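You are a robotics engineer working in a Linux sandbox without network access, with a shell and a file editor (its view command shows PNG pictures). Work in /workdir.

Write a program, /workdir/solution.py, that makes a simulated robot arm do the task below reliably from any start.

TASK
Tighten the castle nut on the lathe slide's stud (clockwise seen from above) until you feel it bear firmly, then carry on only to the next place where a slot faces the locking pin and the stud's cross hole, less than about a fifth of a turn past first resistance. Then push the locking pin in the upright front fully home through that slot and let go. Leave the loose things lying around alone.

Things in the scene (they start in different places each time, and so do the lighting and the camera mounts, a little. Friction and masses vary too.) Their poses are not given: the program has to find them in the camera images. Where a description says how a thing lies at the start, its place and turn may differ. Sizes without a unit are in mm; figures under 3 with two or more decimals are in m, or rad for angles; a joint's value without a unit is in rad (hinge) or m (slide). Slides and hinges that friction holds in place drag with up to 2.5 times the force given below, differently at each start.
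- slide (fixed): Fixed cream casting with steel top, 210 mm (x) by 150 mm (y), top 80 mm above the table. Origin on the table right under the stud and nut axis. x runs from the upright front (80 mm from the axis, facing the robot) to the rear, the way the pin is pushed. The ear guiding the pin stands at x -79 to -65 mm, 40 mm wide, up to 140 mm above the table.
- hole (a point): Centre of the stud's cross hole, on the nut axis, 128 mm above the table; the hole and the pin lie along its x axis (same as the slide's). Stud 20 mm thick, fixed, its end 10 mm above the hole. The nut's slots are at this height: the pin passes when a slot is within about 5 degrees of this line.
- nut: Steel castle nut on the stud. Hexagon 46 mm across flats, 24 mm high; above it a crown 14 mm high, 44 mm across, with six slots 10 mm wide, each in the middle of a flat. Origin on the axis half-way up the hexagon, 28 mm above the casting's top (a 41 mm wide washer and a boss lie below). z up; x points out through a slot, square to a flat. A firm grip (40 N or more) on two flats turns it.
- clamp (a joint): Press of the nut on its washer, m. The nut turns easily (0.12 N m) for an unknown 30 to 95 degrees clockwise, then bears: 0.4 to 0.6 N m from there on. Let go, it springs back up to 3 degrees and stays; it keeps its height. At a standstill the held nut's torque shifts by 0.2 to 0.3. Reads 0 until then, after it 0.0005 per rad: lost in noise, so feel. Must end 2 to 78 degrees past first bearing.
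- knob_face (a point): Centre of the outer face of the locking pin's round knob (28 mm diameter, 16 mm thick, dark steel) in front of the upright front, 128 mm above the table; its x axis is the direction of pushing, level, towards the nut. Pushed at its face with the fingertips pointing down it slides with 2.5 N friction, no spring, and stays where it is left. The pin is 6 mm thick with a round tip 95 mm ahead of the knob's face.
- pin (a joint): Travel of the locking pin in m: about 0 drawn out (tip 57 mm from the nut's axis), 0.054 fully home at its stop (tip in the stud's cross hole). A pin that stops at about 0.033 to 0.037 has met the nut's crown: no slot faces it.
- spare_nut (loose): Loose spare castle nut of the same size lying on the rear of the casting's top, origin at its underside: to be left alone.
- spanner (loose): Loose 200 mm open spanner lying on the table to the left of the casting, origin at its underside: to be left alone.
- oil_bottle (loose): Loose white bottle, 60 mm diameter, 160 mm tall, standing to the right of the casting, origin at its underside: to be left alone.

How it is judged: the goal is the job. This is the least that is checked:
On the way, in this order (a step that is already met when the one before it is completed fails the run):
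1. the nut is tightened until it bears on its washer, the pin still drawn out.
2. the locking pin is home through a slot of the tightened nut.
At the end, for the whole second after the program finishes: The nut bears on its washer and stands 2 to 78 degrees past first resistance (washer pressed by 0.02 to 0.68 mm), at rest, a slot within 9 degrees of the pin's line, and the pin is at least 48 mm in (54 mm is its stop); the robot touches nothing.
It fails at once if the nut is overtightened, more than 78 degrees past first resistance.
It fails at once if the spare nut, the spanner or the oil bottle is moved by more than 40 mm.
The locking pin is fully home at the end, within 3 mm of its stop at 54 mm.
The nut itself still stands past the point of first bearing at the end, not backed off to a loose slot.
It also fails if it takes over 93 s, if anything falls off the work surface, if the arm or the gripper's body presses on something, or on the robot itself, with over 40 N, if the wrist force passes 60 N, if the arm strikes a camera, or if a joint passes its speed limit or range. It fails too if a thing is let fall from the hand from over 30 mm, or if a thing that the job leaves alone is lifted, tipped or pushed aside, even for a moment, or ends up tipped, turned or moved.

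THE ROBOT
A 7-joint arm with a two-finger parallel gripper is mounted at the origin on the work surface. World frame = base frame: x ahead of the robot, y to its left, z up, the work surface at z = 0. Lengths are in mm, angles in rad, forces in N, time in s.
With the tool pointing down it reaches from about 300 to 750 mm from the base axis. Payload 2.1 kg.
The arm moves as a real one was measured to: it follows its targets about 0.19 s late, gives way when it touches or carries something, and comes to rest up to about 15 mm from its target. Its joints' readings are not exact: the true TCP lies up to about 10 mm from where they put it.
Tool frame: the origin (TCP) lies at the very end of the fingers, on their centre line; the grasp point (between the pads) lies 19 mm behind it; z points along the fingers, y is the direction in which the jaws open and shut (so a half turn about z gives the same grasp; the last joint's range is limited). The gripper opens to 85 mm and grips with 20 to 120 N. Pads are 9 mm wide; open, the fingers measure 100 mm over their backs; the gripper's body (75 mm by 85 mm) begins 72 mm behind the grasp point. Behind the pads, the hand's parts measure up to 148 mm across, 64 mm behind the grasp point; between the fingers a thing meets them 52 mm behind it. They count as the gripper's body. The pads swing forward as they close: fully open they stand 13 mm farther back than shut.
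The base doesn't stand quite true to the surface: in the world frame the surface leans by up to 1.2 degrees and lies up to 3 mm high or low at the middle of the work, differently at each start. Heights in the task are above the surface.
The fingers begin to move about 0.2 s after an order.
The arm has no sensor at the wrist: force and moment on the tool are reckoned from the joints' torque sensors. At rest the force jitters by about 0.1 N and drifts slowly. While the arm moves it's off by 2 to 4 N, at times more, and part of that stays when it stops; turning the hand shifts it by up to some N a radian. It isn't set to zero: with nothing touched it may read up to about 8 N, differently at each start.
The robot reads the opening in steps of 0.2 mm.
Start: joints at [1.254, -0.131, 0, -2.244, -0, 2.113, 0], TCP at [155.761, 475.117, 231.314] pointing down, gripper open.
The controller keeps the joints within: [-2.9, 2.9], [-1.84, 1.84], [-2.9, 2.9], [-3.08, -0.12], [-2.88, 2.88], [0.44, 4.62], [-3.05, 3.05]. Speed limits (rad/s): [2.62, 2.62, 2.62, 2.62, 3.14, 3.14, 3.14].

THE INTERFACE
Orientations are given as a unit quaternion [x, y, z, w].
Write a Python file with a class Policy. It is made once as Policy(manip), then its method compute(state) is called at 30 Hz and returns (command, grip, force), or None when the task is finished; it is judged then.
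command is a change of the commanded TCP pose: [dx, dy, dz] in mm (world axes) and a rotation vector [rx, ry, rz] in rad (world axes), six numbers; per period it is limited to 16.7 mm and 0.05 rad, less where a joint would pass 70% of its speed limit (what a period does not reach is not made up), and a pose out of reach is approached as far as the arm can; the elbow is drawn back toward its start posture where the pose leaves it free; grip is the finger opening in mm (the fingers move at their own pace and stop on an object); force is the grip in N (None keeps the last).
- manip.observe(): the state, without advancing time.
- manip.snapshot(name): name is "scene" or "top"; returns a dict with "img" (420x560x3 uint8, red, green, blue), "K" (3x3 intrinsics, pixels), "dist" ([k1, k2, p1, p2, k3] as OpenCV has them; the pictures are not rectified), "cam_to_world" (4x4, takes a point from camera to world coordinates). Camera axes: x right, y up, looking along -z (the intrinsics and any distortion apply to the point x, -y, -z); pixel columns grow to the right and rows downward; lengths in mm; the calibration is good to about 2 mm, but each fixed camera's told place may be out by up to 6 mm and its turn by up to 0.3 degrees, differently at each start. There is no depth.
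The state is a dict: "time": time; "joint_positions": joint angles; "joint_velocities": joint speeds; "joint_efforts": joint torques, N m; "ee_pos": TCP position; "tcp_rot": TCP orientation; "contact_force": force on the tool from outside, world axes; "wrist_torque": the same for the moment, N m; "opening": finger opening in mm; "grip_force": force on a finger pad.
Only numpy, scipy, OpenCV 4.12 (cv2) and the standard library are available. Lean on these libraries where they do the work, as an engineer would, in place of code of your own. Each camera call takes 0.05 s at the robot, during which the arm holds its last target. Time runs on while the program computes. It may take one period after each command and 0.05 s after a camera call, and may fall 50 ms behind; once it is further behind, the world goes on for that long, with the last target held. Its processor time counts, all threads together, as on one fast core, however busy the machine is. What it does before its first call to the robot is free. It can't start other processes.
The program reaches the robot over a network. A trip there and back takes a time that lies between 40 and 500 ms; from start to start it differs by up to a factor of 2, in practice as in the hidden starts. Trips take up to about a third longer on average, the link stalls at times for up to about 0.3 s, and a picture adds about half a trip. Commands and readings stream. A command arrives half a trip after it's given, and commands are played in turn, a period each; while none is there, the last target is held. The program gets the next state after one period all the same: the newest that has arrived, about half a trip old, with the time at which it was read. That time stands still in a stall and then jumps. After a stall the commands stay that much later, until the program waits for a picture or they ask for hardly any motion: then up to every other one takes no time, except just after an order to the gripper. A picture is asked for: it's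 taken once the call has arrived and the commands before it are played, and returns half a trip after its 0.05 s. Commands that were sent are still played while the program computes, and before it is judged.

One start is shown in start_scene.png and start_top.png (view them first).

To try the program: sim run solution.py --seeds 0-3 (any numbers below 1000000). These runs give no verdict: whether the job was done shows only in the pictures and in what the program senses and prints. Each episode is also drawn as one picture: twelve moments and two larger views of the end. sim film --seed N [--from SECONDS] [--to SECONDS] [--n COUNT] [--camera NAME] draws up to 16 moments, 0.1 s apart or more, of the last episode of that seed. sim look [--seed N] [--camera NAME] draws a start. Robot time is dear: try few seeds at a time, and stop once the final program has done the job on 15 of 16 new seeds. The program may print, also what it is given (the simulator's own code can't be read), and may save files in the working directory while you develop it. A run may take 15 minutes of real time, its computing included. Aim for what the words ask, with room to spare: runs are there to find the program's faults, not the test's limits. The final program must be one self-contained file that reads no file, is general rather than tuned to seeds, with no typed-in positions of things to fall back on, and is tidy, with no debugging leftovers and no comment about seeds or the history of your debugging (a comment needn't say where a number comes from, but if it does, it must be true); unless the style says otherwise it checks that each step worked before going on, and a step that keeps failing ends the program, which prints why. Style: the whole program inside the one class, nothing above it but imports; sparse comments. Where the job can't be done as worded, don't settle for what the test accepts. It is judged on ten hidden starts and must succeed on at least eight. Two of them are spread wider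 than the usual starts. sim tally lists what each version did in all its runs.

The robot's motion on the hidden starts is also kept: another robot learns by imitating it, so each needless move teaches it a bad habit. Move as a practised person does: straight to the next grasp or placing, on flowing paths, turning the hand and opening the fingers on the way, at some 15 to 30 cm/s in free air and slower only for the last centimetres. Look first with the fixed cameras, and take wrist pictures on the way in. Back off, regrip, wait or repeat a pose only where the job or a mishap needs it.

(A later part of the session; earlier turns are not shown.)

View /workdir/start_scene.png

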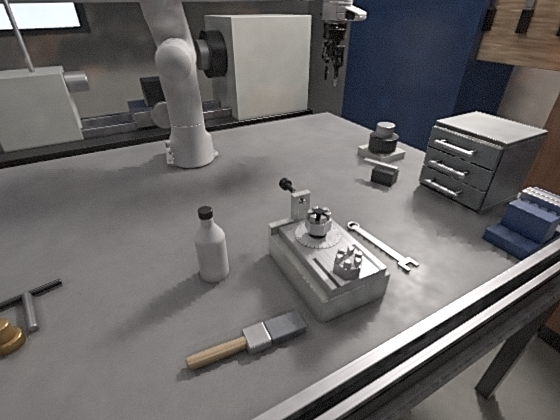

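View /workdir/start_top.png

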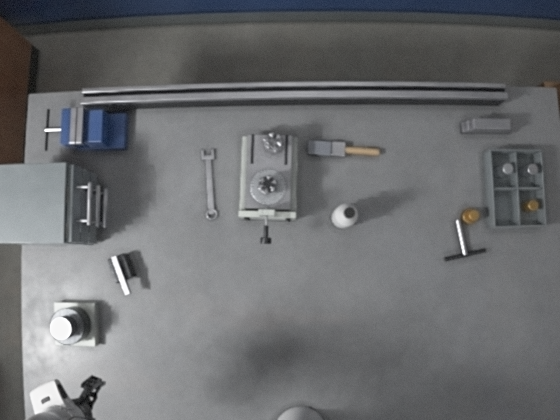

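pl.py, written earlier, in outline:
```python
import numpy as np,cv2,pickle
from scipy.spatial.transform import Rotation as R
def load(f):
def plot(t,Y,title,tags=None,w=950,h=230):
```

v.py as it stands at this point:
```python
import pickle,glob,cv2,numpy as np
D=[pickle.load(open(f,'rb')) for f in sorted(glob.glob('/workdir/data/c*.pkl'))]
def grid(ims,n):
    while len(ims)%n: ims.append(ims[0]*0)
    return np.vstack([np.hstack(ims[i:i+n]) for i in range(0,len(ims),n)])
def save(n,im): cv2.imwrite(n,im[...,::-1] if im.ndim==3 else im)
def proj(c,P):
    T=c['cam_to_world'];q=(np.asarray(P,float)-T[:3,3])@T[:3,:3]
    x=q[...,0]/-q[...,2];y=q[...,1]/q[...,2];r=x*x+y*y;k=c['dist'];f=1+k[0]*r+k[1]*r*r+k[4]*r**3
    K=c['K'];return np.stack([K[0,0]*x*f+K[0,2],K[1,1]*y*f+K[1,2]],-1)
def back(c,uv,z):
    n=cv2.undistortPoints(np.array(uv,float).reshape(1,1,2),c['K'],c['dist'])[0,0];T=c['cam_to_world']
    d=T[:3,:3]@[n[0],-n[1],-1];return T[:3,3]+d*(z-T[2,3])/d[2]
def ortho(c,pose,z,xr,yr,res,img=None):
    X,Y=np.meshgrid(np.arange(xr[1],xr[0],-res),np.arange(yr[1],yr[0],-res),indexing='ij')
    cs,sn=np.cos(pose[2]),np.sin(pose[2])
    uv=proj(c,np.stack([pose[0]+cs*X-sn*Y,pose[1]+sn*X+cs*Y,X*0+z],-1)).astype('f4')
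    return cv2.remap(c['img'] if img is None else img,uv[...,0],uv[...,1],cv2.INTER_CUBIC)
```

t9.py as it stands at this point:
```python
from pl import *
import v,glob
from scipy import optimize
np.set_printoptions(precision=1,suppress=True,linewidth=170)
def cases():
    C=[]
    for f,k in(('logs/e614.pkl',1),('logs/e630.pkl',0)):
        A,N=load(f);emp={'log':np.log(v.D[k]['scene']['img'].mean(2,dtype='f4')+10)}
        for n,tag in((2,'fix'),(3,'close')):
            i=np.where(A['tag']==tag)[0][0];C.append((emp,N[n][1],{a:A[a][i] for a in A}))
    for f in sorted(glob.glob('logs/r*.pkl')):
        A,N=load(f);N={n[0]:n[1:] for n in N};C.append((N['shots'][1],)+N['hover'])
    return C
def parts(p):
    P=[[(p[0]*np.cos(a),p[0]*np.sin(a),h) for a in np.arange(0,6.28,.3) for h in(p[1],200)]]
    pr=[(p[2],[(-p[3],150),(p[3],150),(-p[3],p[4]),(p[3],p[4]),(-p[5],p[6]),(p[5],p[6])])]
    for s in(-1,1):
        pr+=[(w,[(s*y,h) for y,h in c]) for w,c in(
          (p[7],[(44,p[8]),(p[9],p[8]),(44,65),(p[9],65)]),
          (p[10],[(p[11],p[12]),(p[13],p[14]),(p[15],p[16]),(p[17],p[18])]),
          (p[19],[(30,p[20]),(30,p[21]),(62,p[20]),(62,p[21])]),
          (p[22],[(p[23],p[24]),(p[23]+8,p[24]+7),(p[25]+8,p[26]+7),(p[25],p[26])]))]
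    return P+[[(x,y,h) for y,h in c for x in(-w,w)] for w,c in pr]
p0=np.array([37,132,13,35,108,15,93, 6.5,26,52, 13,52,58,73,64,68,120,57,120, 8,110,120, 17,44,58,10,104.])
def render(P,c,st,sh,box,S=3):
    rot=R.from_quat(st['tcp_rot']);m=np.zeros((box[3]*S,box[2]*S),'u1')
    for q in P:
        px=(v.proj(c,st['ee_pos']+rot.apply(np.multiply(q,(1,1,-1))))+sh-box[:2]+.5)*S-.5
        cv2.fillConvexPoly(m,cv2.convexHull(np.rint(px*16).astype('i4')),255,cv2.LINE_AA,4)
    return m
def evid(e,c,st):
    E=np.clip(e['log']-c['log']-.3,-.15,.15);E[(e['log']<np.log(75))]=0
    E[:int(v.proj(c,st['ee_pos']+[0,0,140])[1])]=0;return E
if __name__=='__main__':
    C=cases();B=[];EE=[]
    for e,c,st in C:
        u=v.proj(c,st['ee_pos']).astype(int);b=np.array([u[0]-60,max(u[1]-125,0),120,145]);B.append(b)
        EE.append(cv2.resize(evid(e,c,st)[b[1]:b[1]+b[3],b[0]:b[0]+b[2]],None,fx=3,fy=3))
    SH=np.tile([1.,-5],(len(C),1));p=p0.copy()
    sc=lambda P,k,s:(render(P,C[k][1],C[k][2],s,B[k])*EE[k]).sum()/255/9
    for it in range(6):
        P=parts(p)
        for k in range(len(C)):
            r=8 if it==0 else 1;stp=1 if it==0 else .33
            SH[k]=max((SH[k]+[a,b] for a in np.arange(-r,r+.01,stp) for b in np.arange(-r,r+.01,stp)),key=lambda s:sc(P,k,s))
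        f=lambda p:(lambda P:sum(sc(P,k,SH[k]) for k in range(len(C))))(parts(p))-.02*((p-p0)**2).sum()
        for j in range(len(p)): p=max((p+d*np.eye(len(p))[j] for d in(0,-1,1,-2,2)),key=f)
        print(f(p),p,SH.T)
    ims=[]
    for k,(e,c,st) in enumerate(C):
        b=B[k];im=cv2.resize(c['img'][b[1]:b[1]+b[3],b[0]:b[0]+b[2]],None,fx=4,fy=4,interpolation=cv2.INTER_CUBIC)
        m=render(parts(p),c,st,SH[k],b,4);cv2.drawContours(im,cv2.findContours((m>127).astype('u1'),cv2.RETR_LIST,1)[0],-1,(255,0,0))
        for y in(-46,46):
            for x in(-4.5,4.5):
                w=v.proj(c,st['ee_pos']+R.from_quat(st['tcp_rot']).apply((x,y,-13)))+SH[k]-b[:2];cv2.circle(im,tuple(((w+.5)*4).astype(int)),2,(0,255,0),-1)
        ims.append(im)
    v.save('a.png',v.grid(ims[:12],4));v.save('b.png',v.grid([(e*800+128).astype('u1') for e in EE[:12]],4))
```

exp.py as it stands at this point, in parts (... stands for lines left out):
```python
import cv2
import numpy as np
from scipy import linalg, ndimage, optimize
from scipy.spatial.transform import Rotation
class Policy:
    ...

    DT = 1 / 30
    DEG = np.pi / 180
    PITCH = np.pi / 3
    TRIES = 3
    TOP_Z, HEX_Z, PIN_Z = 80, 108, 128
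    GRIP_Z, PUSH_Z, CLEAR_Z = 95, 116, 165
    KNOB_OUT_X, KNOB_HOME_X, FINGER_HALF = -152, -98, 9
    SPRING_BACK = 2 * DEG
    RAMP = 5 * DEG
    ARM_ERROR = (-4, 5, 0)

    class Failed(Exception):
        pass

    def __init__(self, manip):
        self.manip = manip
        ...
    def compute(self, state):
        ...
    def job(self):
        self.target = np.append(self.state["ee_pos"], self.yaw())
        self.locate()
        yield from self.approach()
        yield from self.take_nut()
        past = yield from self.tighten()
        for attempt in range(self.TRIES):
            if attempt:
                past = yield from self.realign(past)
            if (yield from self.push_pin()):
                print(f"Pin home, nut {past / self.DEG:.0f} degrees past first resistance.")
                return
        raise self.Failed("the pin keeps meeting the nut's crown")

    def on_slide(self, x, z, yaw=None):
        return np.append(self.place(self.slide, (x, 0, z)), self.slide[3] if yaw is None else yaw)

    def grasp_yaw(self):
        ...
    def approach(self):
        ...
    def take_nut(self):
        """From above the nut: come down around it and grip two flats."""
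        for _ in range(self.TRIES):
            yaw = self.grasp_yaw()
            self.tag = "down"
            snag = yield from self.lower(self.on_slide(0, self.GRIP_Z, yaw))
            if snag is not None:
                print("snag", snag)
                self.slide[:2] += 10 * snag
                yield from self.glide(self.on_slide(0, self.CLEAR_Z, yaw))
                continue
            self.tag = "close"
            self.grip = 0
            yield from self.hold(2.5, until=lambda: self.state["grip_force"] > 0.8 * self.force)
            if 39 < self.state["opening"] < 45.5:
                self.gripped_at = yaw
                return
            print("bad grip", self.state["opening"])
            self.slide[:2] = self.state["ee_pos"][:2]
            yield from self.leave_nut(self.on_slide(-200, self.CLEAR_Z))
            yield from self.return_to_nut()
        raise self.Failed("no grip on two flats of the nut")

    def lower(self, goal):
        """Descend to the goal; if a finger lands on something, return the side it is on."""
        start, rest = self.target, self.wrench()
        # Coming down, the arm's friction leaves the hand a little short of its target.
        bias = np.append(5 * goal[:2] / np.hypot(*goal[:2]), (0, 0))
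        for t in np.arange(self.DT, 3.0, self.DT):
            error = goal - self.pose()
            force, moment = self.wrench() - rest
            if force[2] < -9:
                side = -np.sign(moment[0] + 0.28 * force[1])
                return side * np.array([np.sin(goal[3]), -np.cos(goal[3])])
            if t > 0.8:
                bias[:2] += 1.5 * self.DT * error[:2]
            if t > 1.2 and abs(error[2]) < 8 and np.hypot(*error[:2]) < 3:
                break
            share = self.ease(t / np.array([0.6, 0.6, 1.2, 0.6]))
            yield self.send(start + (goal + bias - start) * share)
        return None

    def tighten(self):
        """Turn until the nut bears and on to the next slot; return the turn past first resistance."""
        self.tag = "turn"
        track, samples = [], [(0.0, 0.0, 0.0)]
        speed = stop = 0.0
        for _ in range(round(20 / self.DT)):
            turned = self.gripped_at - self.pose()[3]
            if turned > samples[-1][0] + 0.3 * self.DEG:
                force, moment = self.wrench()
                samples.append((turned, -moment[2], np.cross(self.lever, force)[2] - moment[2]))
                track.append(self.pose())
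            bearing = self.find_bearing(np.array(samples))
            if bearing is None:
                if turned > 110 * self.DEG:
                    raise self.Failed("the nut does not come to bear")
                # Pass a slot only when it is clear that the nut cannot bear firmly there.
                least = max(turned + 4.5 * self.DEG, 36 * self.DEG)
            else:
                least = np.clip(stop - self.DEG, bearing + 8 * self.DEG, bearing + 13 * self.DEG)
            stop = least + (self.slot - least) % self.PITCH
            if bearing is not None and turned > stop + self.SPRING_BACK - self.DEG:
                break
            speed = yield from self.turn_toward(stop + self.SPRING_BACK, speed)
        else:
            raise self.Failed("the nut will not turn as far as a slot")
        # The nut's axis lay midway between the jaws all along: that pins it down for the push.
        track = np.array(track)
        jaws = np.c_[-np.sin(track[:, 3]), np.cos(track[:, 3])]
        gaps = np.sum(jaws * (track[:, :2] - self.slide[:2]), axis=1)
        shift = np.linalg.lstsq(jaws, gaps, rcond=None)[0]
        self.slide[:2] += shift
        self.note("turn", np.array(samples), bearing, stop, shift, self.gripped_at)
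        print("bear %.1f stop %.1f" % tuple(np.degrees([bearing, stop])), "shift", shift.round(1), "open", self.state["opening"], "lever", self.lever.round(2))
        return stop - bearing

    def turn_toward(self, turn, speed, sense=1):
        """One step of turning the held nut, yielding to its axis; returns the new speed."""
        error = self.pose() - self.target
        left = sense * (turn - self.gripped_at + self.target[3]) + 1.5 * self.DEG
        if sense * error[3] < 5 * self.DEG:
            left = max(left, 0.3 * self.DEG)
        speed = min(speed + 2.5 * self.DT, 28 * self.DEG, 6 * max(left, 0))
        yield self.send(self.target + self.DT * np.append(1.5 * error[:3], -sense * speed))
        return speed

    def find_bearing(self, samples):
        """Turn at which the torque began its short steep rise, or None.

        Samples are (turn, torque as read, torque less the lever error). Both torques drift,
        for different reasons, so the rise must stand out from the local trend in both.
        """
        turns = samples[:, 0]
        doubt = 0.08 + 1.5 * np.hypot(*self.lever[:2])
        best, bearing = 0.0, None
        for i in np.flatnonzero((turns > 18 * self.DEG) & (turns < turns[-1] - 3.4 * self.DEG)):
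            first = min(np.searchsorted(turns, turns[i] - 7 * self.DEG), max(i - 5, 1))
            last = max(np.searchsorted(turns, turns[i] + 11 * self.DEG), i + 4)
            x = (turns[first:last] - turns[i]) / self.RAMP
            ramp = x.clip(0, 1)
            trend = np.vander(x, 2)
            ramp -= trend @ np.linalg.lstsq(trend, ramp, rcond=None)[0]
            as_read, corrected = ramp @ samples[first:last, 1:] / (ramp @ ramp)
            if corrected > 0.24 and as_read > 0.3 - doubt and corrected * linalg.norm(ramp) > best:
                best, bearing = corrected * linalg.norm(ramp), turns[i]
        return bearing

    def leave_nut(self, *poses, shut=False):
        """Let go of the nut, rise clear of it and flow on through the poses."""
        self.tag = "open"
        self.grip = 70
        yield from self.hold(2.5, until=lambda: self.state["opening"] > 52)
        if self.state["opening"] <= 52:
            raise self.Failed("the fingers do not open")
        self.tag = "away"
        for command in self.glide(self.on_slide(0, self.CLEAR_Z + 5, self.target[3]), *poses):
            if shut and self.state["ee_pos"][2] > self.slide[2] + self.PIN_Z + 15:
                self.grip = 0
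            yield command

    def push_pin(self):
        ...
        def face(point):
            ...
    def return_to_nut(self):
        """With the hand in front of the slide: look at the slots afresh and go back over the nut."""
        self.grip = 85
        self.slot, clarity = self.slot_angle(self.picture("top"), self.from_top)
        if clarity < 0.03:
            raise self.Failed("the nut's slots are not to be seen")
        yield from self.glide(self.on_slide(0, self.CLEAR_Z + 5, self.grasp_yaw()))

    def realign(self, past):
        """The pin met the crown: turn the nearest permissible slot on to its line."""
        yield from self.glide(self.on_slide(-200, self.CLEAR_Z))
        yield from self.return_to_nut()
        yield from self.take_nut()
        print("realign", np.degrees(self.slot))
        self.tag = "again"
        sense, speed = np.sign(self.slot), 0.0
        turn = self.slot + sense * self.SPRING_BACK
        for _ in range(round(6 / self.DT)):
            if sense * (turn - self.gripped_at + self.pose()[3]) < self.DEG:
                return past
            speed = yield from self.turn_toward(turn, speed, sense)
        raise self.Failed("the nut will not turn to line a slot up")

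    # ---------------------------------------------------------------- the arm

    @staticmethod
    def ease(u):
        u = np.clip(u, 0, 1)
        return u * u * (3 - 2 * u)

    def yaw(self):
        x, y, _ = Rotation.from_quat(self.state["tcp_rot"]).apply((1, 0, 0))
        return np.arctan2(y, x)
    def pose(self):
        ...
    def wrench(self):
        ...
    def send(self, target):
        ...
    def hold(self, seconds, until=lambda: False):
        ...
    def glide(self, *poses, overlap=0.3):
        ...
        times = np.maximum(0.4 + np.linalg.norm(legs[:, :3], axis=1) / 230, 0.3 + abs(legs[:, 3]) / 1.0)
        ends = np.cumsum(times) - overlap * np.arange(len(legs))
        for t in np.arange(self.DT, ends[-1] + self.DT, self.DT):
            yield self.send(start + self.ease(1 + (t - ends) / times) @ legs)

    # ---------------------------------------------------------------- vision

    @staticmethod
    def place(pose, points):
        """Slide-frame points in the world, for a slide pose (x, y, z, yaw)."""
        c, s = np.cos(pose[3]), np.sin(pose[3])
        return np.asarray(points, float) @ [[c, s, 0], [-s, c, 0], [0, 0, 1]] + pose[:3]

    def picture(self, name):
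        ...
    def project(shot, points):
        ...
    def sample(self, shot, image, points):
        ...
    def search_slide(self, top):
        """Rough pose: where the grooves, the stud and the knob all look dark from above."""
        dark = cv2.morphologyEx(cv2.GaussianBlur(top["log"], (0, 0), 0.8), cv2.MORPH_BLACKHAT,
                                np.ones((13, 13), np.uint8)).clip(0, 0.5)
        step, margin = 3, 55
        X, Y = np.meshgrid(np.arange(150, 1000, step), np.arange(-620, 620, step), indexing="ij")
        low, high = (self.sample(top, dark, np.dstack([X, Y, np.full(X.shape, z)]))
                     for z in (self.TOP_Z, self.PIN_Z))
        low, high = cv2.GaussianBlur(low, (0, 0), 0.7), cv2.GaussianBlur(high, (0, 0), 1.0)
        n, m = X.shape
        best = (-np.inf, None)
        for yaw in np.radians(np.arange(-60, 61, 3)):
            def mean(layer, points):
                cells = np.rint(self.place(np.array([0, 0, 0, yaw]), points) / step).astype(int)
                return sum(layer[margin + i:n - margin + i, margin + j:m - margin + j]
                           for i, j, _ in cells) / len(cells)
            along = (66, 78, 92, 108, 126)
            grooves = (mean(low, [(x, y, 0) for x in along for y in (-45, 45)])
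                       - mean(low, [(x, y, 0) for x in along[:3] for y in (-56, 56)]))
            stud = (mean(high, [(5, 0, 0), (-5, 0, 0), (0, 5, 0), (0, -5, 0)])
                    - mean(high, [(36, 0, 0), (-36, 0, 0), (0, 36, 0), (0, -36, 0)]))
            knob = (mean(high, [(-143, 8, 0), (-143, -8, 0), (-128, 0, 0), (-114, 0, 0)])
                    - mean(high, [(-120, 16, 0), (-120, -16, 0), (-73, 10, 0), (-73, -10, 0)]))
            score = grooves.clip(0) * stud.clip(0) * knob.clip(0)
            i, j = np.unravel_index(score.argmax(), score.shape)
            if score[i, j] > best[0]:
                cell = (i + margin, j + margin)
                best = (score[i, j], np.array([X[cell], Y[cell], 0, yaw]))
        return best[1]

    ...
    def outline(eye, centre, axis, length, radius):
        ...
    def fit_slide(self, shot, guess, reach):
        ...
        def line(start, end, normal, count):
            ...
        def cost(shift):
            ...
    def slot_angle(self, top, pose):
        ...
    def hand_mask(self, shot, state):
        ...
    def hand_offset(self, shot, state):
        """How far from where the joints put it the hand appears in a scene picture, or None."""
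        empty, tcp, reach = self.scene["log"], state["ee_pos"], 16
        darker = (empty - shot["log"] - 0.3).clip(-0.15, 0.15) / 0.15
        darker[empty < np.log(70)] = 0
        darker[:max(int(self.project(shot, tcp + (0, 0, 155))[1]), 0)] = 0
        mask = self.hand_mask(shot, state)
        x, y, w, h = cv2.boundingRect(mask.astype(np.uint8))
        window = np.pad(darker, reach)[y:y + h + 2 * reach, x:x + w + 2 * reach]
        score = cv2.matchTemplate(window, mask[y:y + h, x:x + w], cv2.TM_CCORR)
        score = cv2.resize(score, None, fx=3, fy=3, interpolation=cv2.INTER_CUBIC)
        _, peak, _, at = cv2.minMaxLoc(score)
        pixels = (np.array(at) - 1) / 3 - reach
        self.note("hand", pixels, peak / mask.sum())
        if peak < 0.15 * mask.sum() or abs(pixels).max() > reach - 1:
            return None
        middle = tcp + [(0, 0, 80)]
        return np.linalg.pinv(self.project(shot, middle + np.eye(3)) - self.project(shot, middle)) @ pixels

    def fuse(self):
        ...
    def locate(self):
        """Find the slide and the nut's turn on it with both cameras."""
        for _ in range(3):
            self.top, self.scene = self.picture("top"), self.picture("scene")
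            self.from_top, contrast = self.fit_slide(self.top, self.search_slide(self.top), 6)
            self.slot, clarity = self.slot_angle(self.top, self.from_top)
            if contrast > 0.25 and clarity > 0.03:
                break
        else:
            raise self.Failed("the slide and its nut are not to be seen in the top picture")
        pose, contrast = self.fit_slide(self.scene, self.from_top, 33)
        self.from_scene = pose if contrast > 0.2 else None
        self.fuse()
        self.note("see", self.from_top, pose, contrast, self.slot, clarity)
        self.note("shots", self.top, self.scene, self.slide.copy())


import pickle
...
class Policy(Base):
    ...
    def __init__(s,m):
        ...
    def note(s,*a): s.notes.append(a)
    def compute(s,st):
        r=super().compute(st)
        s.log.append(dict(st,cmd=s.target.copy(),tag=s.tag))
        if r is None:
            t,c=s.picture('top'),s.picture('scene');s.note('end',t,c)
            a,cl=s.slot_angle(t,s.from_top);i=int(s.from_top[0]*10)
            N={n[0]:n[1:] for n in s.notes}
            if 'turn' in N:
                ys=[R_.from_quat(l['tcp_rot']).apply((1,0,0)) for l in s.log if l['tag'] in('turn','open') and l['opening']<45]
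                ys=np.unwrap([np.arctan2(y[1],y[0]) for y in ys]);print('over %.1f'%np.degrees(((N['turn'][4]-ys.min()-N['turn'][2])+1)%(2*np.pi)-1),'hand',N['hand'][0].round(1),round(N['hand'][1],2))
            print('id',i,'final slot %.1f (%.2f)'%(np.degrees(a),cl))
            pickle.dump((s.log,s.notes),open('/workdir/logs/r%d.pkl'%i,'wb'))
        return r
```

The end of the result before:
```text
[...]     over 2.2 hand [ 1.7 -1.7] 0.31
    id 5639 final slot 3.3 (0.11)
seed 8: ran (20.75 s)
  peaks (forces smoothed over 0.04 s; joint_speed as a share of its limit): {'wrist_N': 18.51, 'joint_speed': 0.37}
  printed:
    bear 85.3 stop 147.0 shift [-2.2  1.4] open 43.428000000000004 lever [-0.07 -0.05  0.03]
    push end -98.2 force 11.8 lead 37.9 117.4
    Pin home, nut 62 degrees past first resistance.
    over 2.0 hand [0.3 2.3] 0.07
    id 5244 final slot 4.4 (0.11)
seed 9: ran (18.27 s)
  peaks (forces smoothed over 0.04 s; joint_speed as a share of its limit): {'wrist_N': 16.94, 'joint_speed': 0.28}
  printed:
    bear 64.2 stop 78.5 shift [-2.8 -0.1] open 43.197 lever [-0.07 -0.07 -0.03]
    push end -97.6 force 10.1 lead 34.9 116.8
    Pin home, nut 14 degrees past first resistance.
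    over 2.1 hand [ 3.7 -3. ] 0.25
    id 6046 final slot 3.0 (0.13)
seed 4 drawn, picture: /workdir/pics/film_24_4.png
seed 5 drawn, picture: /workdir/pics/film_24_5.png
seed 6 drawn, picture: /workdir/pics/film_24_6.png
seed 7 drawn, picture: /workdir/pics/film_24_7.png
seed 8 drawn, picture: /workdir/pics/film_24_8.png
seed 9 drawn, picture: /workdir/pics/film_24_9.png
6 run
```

```bash
cd /workdir; cat > t11.py <<'E'
from pl import *
import v,sys
rows=[];ims=[]
for f in sys.argv[1:]:
    A,N=load(f);N={n[0]:n[1:] for n in N};S,b,stop=N['turn'][:3];S=S[1:];th=np.degrees(S[:,0])
    k=np.isin(A['tag'],['turn','open']);k[np.where(k)[0][-1]:][:12]=1
    tg=np.where(S[:,0]>=stop,'slot',np.where(S[:,0]>=b,'bear',''))
    rows.append(np.hstack([plot(th,S[:,1:]-S[0,1:],f,tg,w=500,h=200),plot(A['time'][k],A['wrist_torque'][k,2],'Mz',A['tag'][k],w=400,h=200),plot(A['time'][k],np.degrees(A['joint_velocities'][k,6]),'v7',w=350,h=200),plot(A['time'][1:],np.linalg.norm(np.diff(A['cmd'][:,:3],axis=0),axis=1)*30,'speed',A['tag'][1:],w=650,h=200)]))
    pose=N['shots'][2];row=[]
    for c,z,r in((N['hover'][0],200,70),(N['end'][1],130,45),(N['end'][0],130,30)):
        u=v.proj(c,pose[:3]+[-25*(r<70),0,z]).astype(int);row.append(cv2.resize(c['img'][max(u[1]-r,0):u[1]+r,u[0]-r:u[0]+r],(320,320),interpolation=cv2.INTER_CUBIC))
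    ims.append(np.vstack(row))
cv2.imwrite('a.png',np.vstack(rows));v.save('b.png',v.grid(ims,min(6,len(ims))))
E
python3 t11.py logs/r{5965,7060,6104,5639,5244,6046}.pkl
```

View /workdir/a.png

View /workdir/b.png

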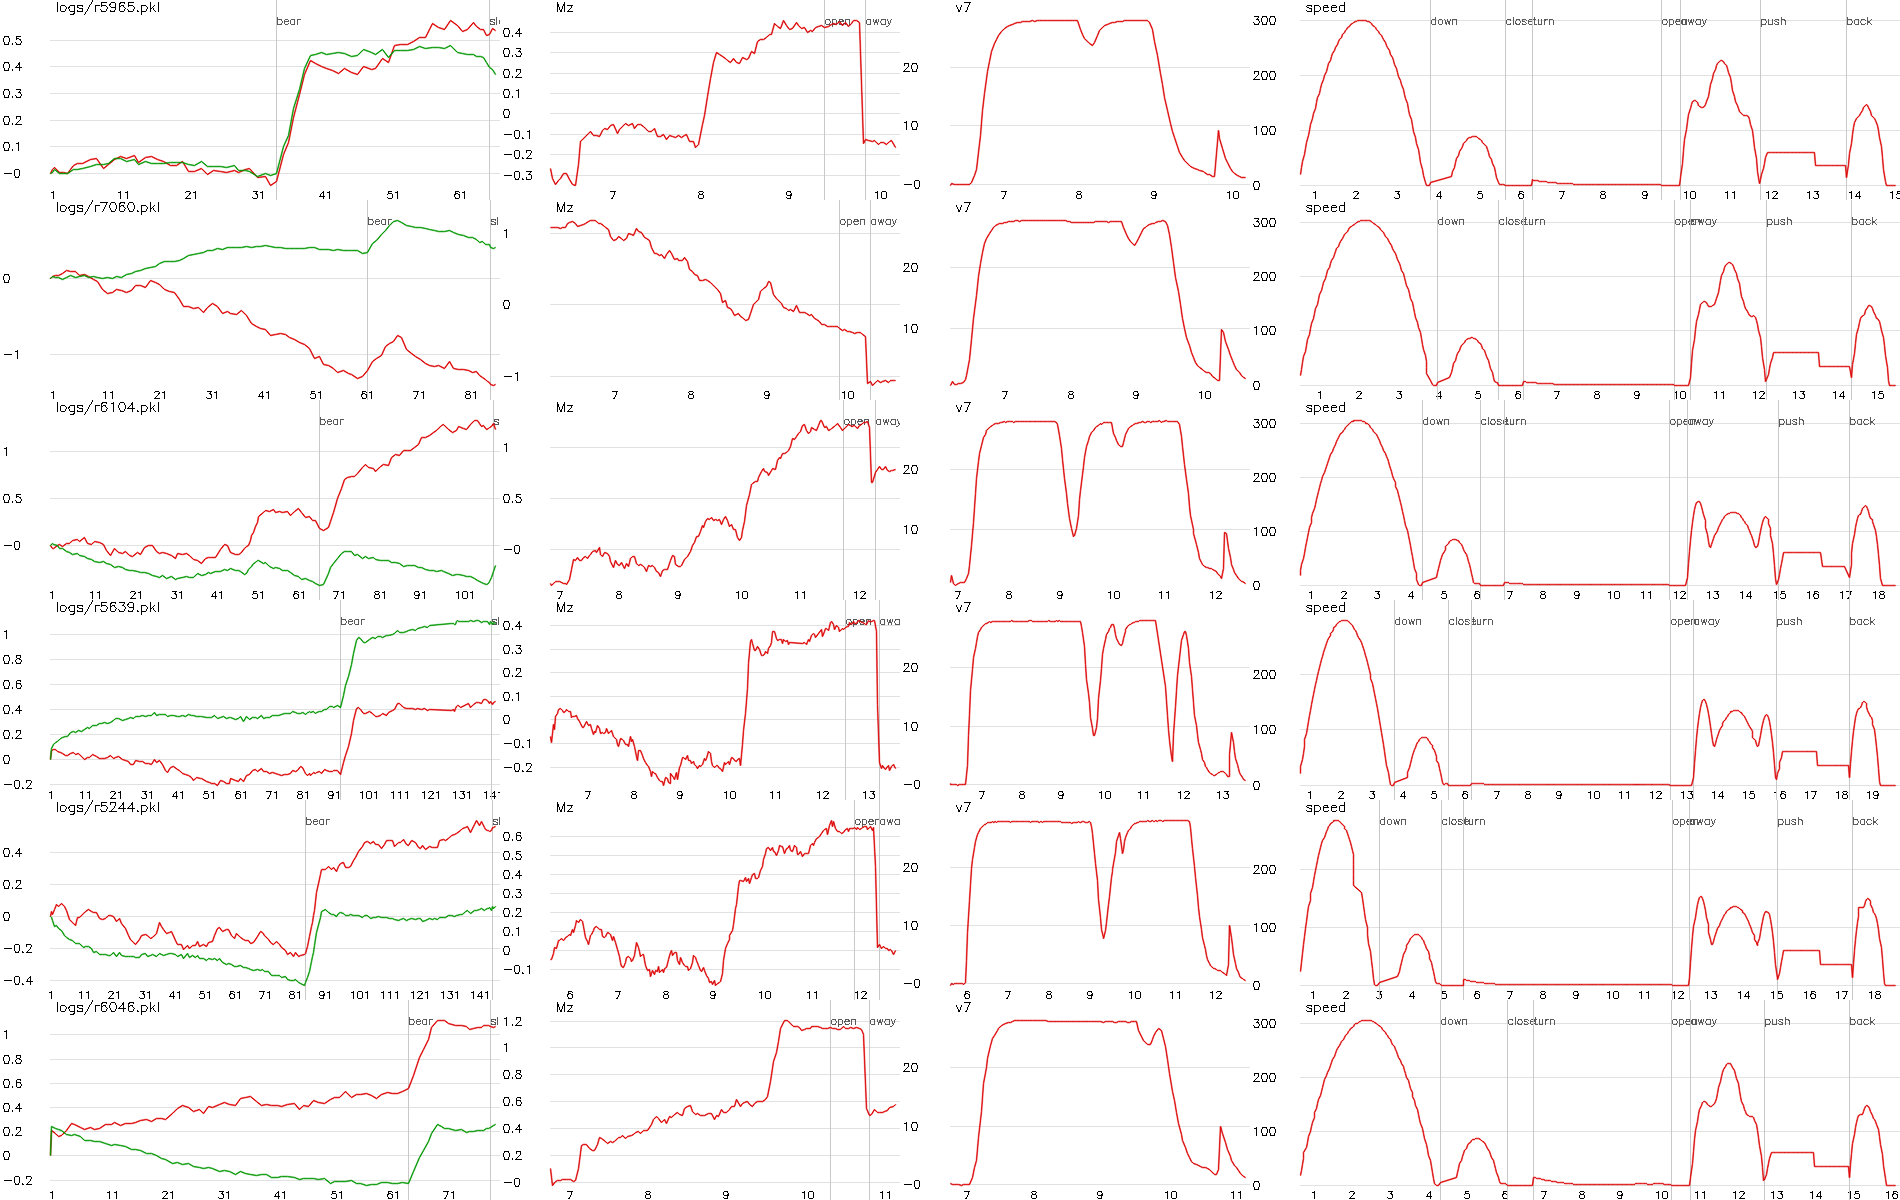

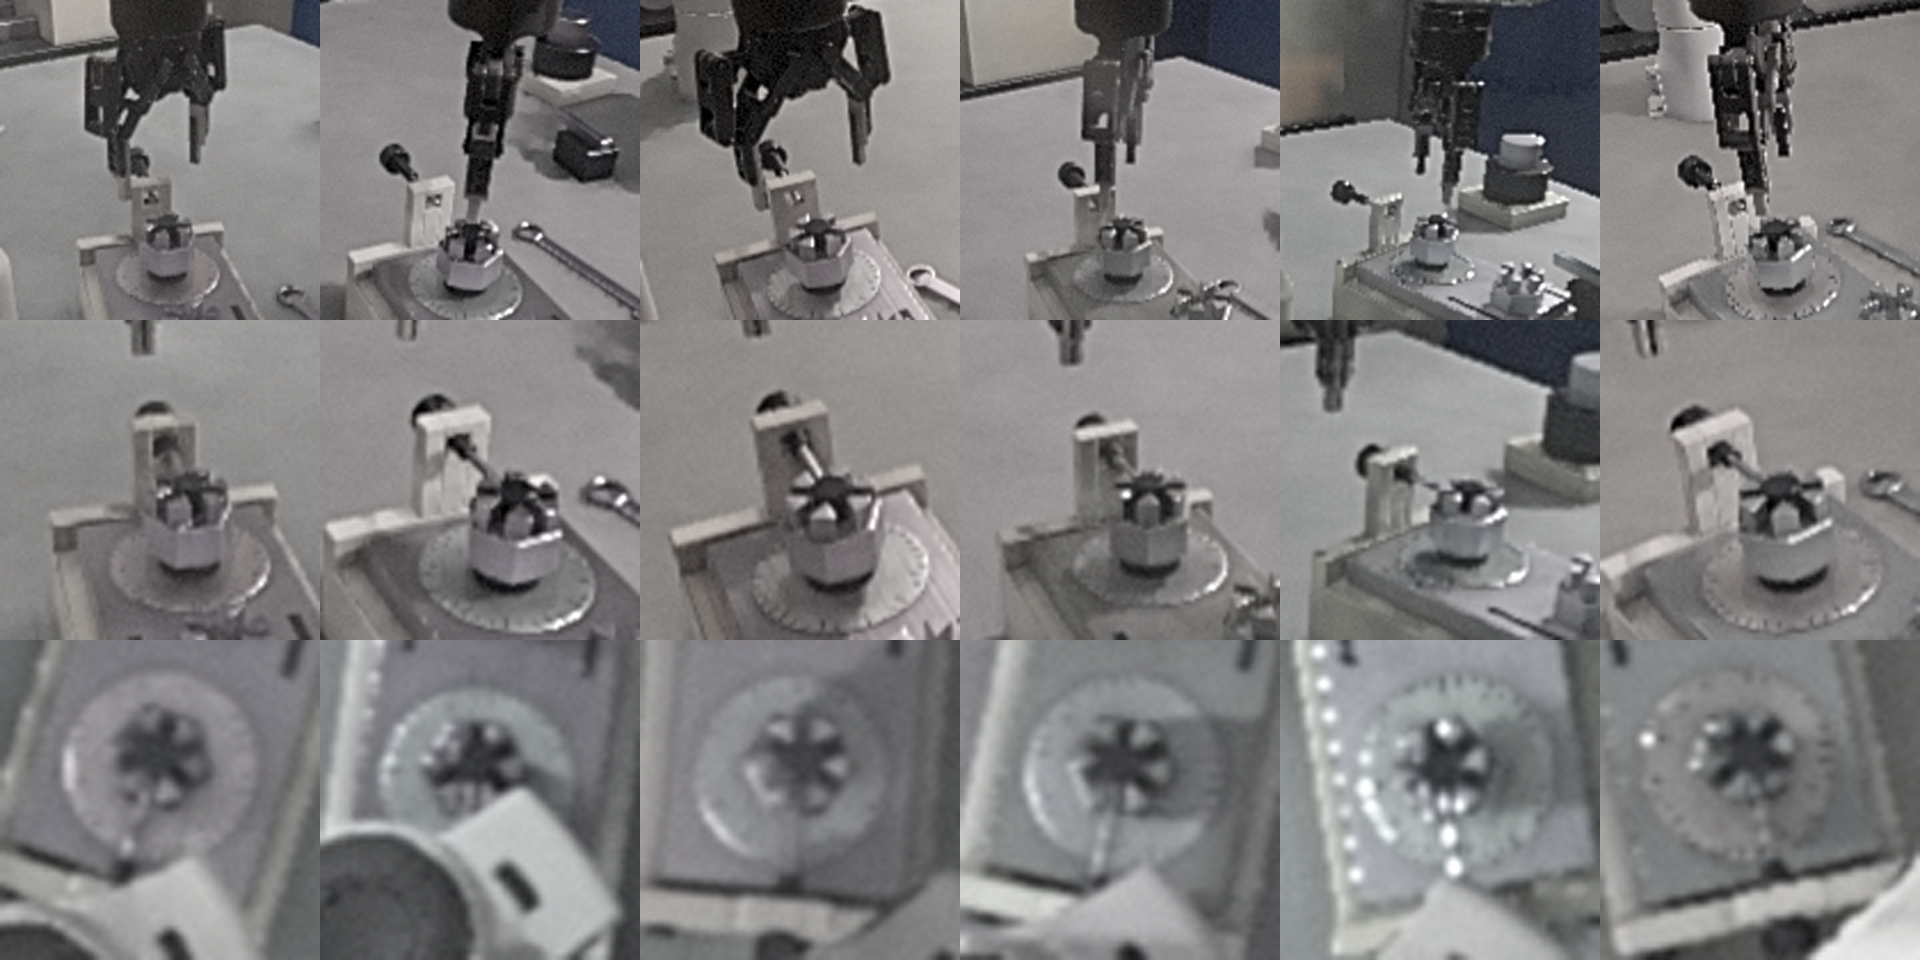

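```bash
cd /workdir; cat > t12.py <<'E'
from pl import *
import glob,t8,sys
D=np.pi/180
def stats(S,pre=7,post=11,minp=3.4):
    t=S[:,0];out=[]
    for i in np.flatnonzero((t>18*D)&(t<t[-1]-minp*D)):
        if t[i]<t[-1]-14*D: continue
        a=min(np.searchsorted(t,t[i]-pre*D),max(i-5,1));b=max(np.searchsorted(t,t[i]+post*D),i+4)
        x=(t[a:b]-t[i])/(5*D);r=x.clip(0,1);T=np.vander(x,2);r=r-T@np.linalg.lstsq(T,r,rcond=None)[0]
        out.append((t[i]/D,t[-1]/D,*(r@S[a:b,1:]/(r@r))))
    return out
for f in sorted(glob.glob('old/*.pkl'))+sorted(glob.glob('logs/r*.pkl')):
    A,N=load(f);k=A['tag']=='turn'
    if k.sum()<9:continue
    r,res,F,M=t8.lever(A,A['tag']=='go');th=A['yaw'][k][0]-A['yaw'][k];S=[(0,0,0)]
    for a,b,c in zip(th,-M[k,2],-res[k,2]):
        if a>S[-1][0]+.3*D:S.append((a,b,c))
    S=np.array(S);O=np.array(sum((stats(S[:n]) for n in range(5,len(S)+1)),[]))
    full=O[O[:,1]-O[:,0]>7];b=full[full[:,3].argmax(),0]
    pre=O[O[:,1]<b];post=O[O[:,0]>b+6];on=O[abs(O[:,0]-b)<1.2];early=on[on[:,1]<b+5]
    print(f,'|r| %.2f bear %.0f  false res %.2f raw %.2f post %.2f | early res %.2f raw %.2f | full res %.2f raw %.2f'%(np.hypot(*r[:2]),b,pre[:,3].max(),pre[:,2].max(),post[:,3].max() if len(post) else 0,early[:,3].max(),early[:,2].max(),*full[full[:,3].argmax(),[3,2]]))
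E
python3 t12.py
cat > t13.py <<'E'
from v import *
from scipy import ndimage,optimize,linalg
src=open('vis.txt').read().replace("            if score[i, j] > best[0]:","            self.all=np.maximum(self.all,score)\n            if score[i, j] > best[0]:")
exec("class V:\n    TOP_Z=80;PIN_Z=128;HEX_Z=108;all=0\n"+src)
for d in D:
    o=V();o.manip=type('M',(),{'snapshot':lambda s,n:d[n]})();o.search_slide(o.picture('top'));a=o.all;m=a.max();i,j=np.unravel_index(a.argmax(),a.shape);a[max(i-7,0):i+7,j-7:j+7]=0;print('%.1f'%(m/a.max()),end=' ')
E
python3 t13.py
```

```text
old/e614.pkl |r| 0.05 bear 86  false res 0.07 raw 0.13 post -0.52 | early res 0.49 raw 0.46 | full res 0.48 raw 0.44
old/e630.pkl |r| 0.08 bear 54  false res 0.03 raw 0.22 post 0.08 | early res 0.51 raw 0.50 | full res 0.49 raw 0.49
old/r6184.pkl |r| 0.08 bear 50  false res 0.05 raw 0.17 post 0.12 | early res 0.51 raw 0.45 | full res 0.48 raw 0.44
old/r6529.pkl |r| 0.04 bear 54  false res 0.04 raw 0.06 post 0.03 | early res 0.48 raw 0.45 | full res 0.49 raw 0.47
old/r7060.pkl |r| 0.21 bear 62  false res 0.08 raw 0.32 post 0.09 | early res 0.49 raw 0.73 | full res 0.54 raw 0.70
logs/r5244.pkl |r| 0.08 bear 85  false res 0.06 raw 0.22 post 0.03 | early res 0.47 raw 0.53 | full res 0.51 raw 0.58
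logs/r5639.pkl |r| 0.06 bear 94  false res 0.05 raw 0.10 post 0.04 | early res 0.47 raw 0.49 | full res 0.50 raw 0.52
logs/r5965.pkl |r| 0.06 bear 33  false res 0.00 raw 0.05 post 0.03 | early res 0.50 raw 0.51 | full res 0.49 raw 0.49
logs/r6046.pkl |r| 0.10 bear 64  false res 0.04 raw 0.12 post 0.11 | early res 0.47 raw 0.55 | full res 0.49 raw 0.59
logs/r6104.pkl |r| 0.19 bear 67  false res 0.23 raw 0.59 post 0.30 | early res 0.44 raw 0.48 | full res 0.46 raw 0.67
logs/r6184.pkl |r| 0.08 bear 50  false res 0.05 raw 0.17 post 0.12 | early res 0.51 raw 0.45 | full res 0.48 raw 0.44
logs/r6529.pkl |r| 0.04 bear 54  false res 0.04 raw 0.06 post 0.03 | early res 0.48 raw 0.45 | full res 0.49 raw 0.47
logs/r7060.pkl |r| 0.21 bear 62  false res 0.06 raw 0.35 post 0.08 | early res 0.44 raw 0.54 | full res 0.45 raw 0.58
1.6 7.0 8.2 15.3 5.6 18.6 23.2 22.0 10.7 7.2 10.9 12.9
```

```bash
cd /workdir; python3 - <<'E'
def rep(s,a,b):
    assert s.count(a)==1,a
    return s.replace(a,b)
s=open('vis.txt').read()
s=rep(s,'"""Rough pose: where','"""A few likely poses: where')
s=rep(s,"        best = (-np.inf, None)\n        for yaw in np.radians(np.arange(-60, 61, 3)):","        yaws, scores = np.radians(np.arange(-60, 61, 3)), []\n        for yaw in yaws:")
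a=s.index("            score = grooves.clip(0)");b=s.index("    @staticmethod\n    def outline")
s=s[:a]+'''            scores.append(grooves.clip(0) * stud.clip(0) * knob.clip(0))
        scores = np.array(scores)
        best = scores.max(axis=0)
        peaks = np.argwhere(best == ndimage.maximum_filter(best, 13))
        return [np.array([X[i + margin, 0], Y[0, j + margin], 0, yaws[scores[:, i, j].argmax()]])
                for i, j in peaks[np.argsort(-best[tuple(peaks.T)])[:3]]]

'''+s[b:]
s=rep(s,"            self.from_top, contrast = self.fit_slide(self.top, self.search_slide(self.top), 6)\n","            fits = [self.fit_slide(self.top, guess, 6) for guess in self.search_slide(self.top)]\n            self.note('fits', [round(f[1], 2) for f in fits])\n            self.from_top, contrast = max(fits, key=lambda fit: fit[1])\n")
s=rep(s,"for _ in range(3):","for _ in range(self.TRIES):")
s=rep(s,'''        self.note("hand", pixels, peak / mask.sum())
        if peak < 0.15 * mask.sum() or''','''        self.note("hand", pixels, peak / np.sum(mask * (darker != 0)), peak)
        if peak < max(80, 0.35 * np.sum(mask * (darker != 0))) or''')
open('vis.txt','w').write(s)

s=open('ctl.txt').read()
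s=rep(s,"SPRING_BACK = 2 * DEG","SPRING_BACK = 4.5 * DEG")
s=rep(s,"ARM_ERROR = (-4, 5, 0)","ARM_ERROR = (-5, 6, 0)")
s=rep(s,'''        past = yield from self.tighten()
        for attempt in range(self.TRIES):
            if attempt:
                past = yield from self.realign(past)
''','''        for attempt in range(self.TRIES):
            if attempt and not (yield from self.close()):
                raise self.Failed("the grip on the nut is lost")
            past = yield from self.tighten()
            if (yield from self.let_go()) > 0.3:
                break
        else:
            raise self.Failed("the nut still feels loose")
        for attempt in range(self.TRIES):
            if attempt:
                yield from self.realign()
''')
s=rep(s,'''            self.tag = "close"
            self.grip = 0
            yield from self.hold(2.5, until=lambda: self.state["grip_force"] > 0.8 * self.force)
            if 39 < self.state["opening"] < 45.5:
''','''            if (yield from self.close()):
''')
s=rep(s,'''            yield from self.leave_nut(self.on_slide(-200, self.CLEAR_Z))
''','''            yield from self.let_go()
            yield from self.leave_nut(self.on_slide(self.ASIDE_X, self.CLEAR_Z + 5))
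''')
s=rep(s,"    def lower(self, goal):",'''    def close(self):
        """Grip; True if the jaws lie on two flats (they read about 3 mm narrow under load)."""
        self.tag = "close"
        self.grip = 0
        yield from self.hold(2.5, until=lambda: self.state["grip_force"] > 0.8 * self.force)
        return 39 < self.state["opening"] < 45.5

    def let_go(self):
        """Open the fingers; return the clockwise torque that the nut was resisting."""
        self.tag = "open"
        self.grip = 70
        held = self.state["wrist_torque"][2]
        yield from self.hold(2.5, until=lambda: self.state["opening"] > 52)
        if self.state["opening"] <= 52:
            raise self.Failed("the fingers do not open")
        print("release %.2f" % (held - self.state["wrist_torque"][2]))
        return held - self.state["wrist_torque"][2]

    def lower(self, goal):''')
a=s.index('        """Let go of the nut, rise');b=s.index('        self.tag = "away"')
s=s[:a]+'        """Rise clear of the nut and flow on through the poses, shutting the fingers if asked."""\n'+s[b:]
s=rep(s,"track, samples = [], [(0.0, 0.0, 0.0)]","track, samples = [], []")
s=rep(s,"            turned = self.gripped_at - self.pose()[3]\n            if turned >","            turned = self.turned()\n            if not samples or turned >")
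s=rep(s,"""        doubt = 0.08 + 1.5 * np.hypot(*self.lever[:2])
""","""        lever = np.hypot(*self.lever[:2])
        earliest = max(18 * self.DEG, turns[0] + 5 * self.DEG)
""")
s=rep(s,"(turns > 18 * self.DEG)","(turns > earliest)")
s=rep(s,"            first = min(np.searchsorted(turns, turns[i] - 7 * self.DEG), max(i - 5, 1))","            first = max(min(np.searchsorted(turns, turns[i] - 7 * self.DEG), i - 5), min(i - 1, 1))")
s=rep(s,"            if corrected > 0.24 and as_read > 0.3 - doubt and corrected * linalg.norm(ramp) > best:\n                best, bearing = corrected * linalg.norm(ramp), turns[i]",
"            score = corrected * linalg.norm(ramp)\n            if corrected > min(0.22 + lever / 2, 0.33) and as_read > 0.22 - 1.5 * lever and score > best:\n                best, bearing = score, turns[i]")
s=rep(s,"28 * self.DEG, 6 * max(left, 0))","25 * self.DEG, 10 * max(left, 0))")
s=rep(s,"def realign(self, past):","def realign(self):")
s=rep(s,"self.glide(self.on_slide(-200, self.CLEAR_Z))","self.glide(self.on_slide(self.ASIDE_X, self.CLEAR_Z + 5))")
s=rep(s,"""            if sense * (turn - self.gripped_at + self.pose()[3]) < self.DEG:
                return past
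""","""            if sense * (turn - self.turned()) < self.DEG:
                yield from self.let_go()
                return
""")
s=rep(s,"    def turn_toward(","""    def turned(self):
        return self.gripped_at - self.pose()[3]

    def turn_toward(""")
s=rep(s,"KNOB_OUT_X, KNOB_HOME_X, FINGER_HALF = -152, -98, 9","KNOB_OUT_X, KNOB_HOME_X, ASIDE_X = -152, -98, -210\n    FINGER_HALF = 9")
open('ctl.txt','w').write(s)
s=open('dev.txt').read()
s=s.replace("round(N['hand'][1],2))","round(N['hand'][1],2),int(N['hand'][2]),N['fits'])").replace("'/workdir/logs/r%d.pkl'%i","'/workdir/logs/%s%d.pkl'%(s.pre,i)").replace("tag=''","tag='';pre='r'")
open('dev.txt','w').write(s)
E
cat > t13.py <<'E'
from v import *
import time
from scipy import ndimage,optimize,linalg
exec("class V:\n    TOP_Z=80;PIN_Z=128;HEX_Z=108;TRIES=1;ARM_ERROR=(0,0,0);hand_seen=None\n    def note(s,*a):\n        if a[0]=='fits':print(np.array(a[1]),end=' ')\n"+open('vis.txt').read())
for d in D:
    o=V();o.manip=type('M',(),{'snapshot':lambda s,n:d[n]})();t=time.process_time();o.locate();print(o.slide.round(1),round(time.process_time()-t,2))
E
python3 t13.py
cat > fault.txt <<'E'

Dev=Policy
class Policy(Dev):
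    pre='f';n=0;m=0
    def mode(s): return {618:0,652:1,596:2,610:3}.get(min((618,652,596,610),key=lambda k:abs(k-s.from_top[0])))
    def approach(s):
        yield from super().approach()
        if s.mode()==0:
            y=s.grasp_yaw();s.slide[:2]+=25*np.array([np.sin(y),-np.cos(y)]);s.SPRING_BACK=np.radians(-7)
        if s.mode()==1: s.SPRING_BACK=np.radians(16)
        if s.mode()==2: s.slot+=np.radians(25)
    def push_pin(s):
        s.SPRING_BACK=Base.SPRING_BACK
        return super().push_pin()
    def let_go(s):
        s.m+=1
        return super().let_go()
    def find_bearing(s,S):
        if s.mode()==3 and s.m==0 and S[-1,0]>.5: return .45
        return super().find_bearing(S)
E
cat ctl.txt vis.txt dev.txt fault.txt > fault.py; sim run fault.py --seeds 2-4;sim run fault.py --seeds 6
```

```text
[0.41 0.18 0.13] [ 6.303e+02  4.490e+01 -2.400e+00  3.000e-01] 0.1
[0.44 0.17 0.1 ] [ 6.145e+02 -5.820e+01  2.500e+00 -3.000e-01] 0.09
[0.47 0.09 0.11] [ 6.537e+02  1.514e+02 -0.000e+00  2.000e-01] 0.09
[0.49 0.06 0.12] [ 6.171e+02  2.840e+01  4.000e-01 -3.000e-01] 0.09
[0.47 0.16 0.15] [ 7.062e+02  8.420e+01 -0.000e+00 -2.000e-01] 0.09
[0.46 0.04 0.08] [ 5.949e+02  5.140e+01  1.400e+00 -3.000e-01] 0.09
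[0.48 0.09 0.07] [ 6.106e+02 -9.600e+01  4.000e-01 -1.000e-01] 0.09
[0.44 0.14 0.1 ] [ 5.637e+02  6.970e+01  1.000e+00 -2.000e-01] 0.09
[0.56 0.17 0.13] [ 5.286e+02  2.655e+02 -2.300e+00  2.000e-01] 0.09
[0.48 0.12 0.11] [ 6.017e+02 -9.590e+01  1.600e+00  2.000e-01] 0.09
[0.42 0.1  0.12] [ 7.059e+02 -1.180e+01  3.000e-01 -3.000e-01] 0.09
[0.42 0.11 0.08] [ 5.772e+02 -9.000e+00 -2.300e+00 -3.000e-01] 0.09
seed 2: ran (23.9 s, 0.07 s of it while the program computed)
  peaks (forces smoothed over 0.04 s; joint_speed as a share of its limit): {'wrist_N': 20.4, 'joint_speed': 0.33}
  printed:
    snag [-0.86012272 -0.51008715]
    snag [-0.86012272 -0.51008715]
    bear 51.1 stop 107.1 shift [-8.8 -3.8] open 42.735 lever [-0.01  0.08 -0.02]
    release 0.57
    push end -97.5 force 13.3 lead 45.0 117.6
    Pin home, nut 56 degrees past first resistance.
    over -6.9 hand [1.7 0.3] 0.74 2383 ([np.float64(0.49), np.float64(0.06), np.float64(0.12)],)
    id 6184 final slot 9.3 (0.10)
seed 3: ran (27.89 s, 0.06 s of it while the program computed)
  peaks (forces smoothed over 0.04 s; joint_speed as a share of its limit): {'wrist_N': 14.85, 'joint_speed': 0.34}
  printed:
    bear 54.2 stop 75.5 shift [-1.5  0.3] open 43.197 lever [0.04 0.   0.07]
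    release 0.66
    push end -115.4 force 11.2 lead 37.6 118.3
    realign -10.196091798890409
    release -0.13
    push end -98.7 force 10.1 lead 27.8 115.4
    Pin home, nut 21 degrees past first resistance.
    over 16.2 hand [-0.3  0.3] 0.79 1071 ([np.float64(0.47), np.float64(0.09), np.float64(0.11)],)
    id 6529 final slot 7.4 (0.10)
seed 4: ran (23.26 s, 0.07 s of it while the program computed)
  peaks (forces smoothed over 0.04 s; joint_speed as a share of its limit): {'wrist_N': 14.94, 'joint_speed': 0.44}
  printed:
    bad grip 49.434
    release -0.16
    bear 35.3 stop 65.5 shift [-0.9 -0.8] open 43.428000000000004 lever [-0.04  0.04  0.15]
    release 0.59
    push end -98.0 force 10.4 lead 32.7 117.1
    Pin home, nut 30 degrees past first resistance.
    over 4.6 hand [ 0.7 -3.3] 0.75 2109 ([np.float64(0.46), np.float64(0.04), np.float64(0.08)],)
    id 5965 final slot 0.6 (0.10)
seed 2 drawn, picture: /workdir/pics/film_27_2.png
seed 3 drawn, picture: /workdir/pics/film_27_3.png
seed 4 drawn, picture: /workdir/pics/film_27_4.png
3 run
seed 6: ran (17.59 s, 0.06 s of it while the program computed)
  peaks (forces smoothed over 0.04 s; joint_speed as a share of its limit): {'wrist_N': 17.82, 'joint_speed': 0.29}
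  printed:
    bear 25.8 stop 49.0 shift [ 0.7 -1.1] open 43.197 lever [-0.12  0.15  0.15]
    release 0.35
    push end -97.6 force 10.6 lead 36.9 117.3
    Pin home, nut 23 degrees past first resistance.
    over 5.7 hand [ 4.3 -0.7] 0.82 3348 ([np.float64(0.48), np.float64(0.09), np.float64(0.07)],)
    id 6104 final slot -7.3 (0.10)
seed 6 drawn, picture: /workdir/pics/film_28_6.png
1 run
```

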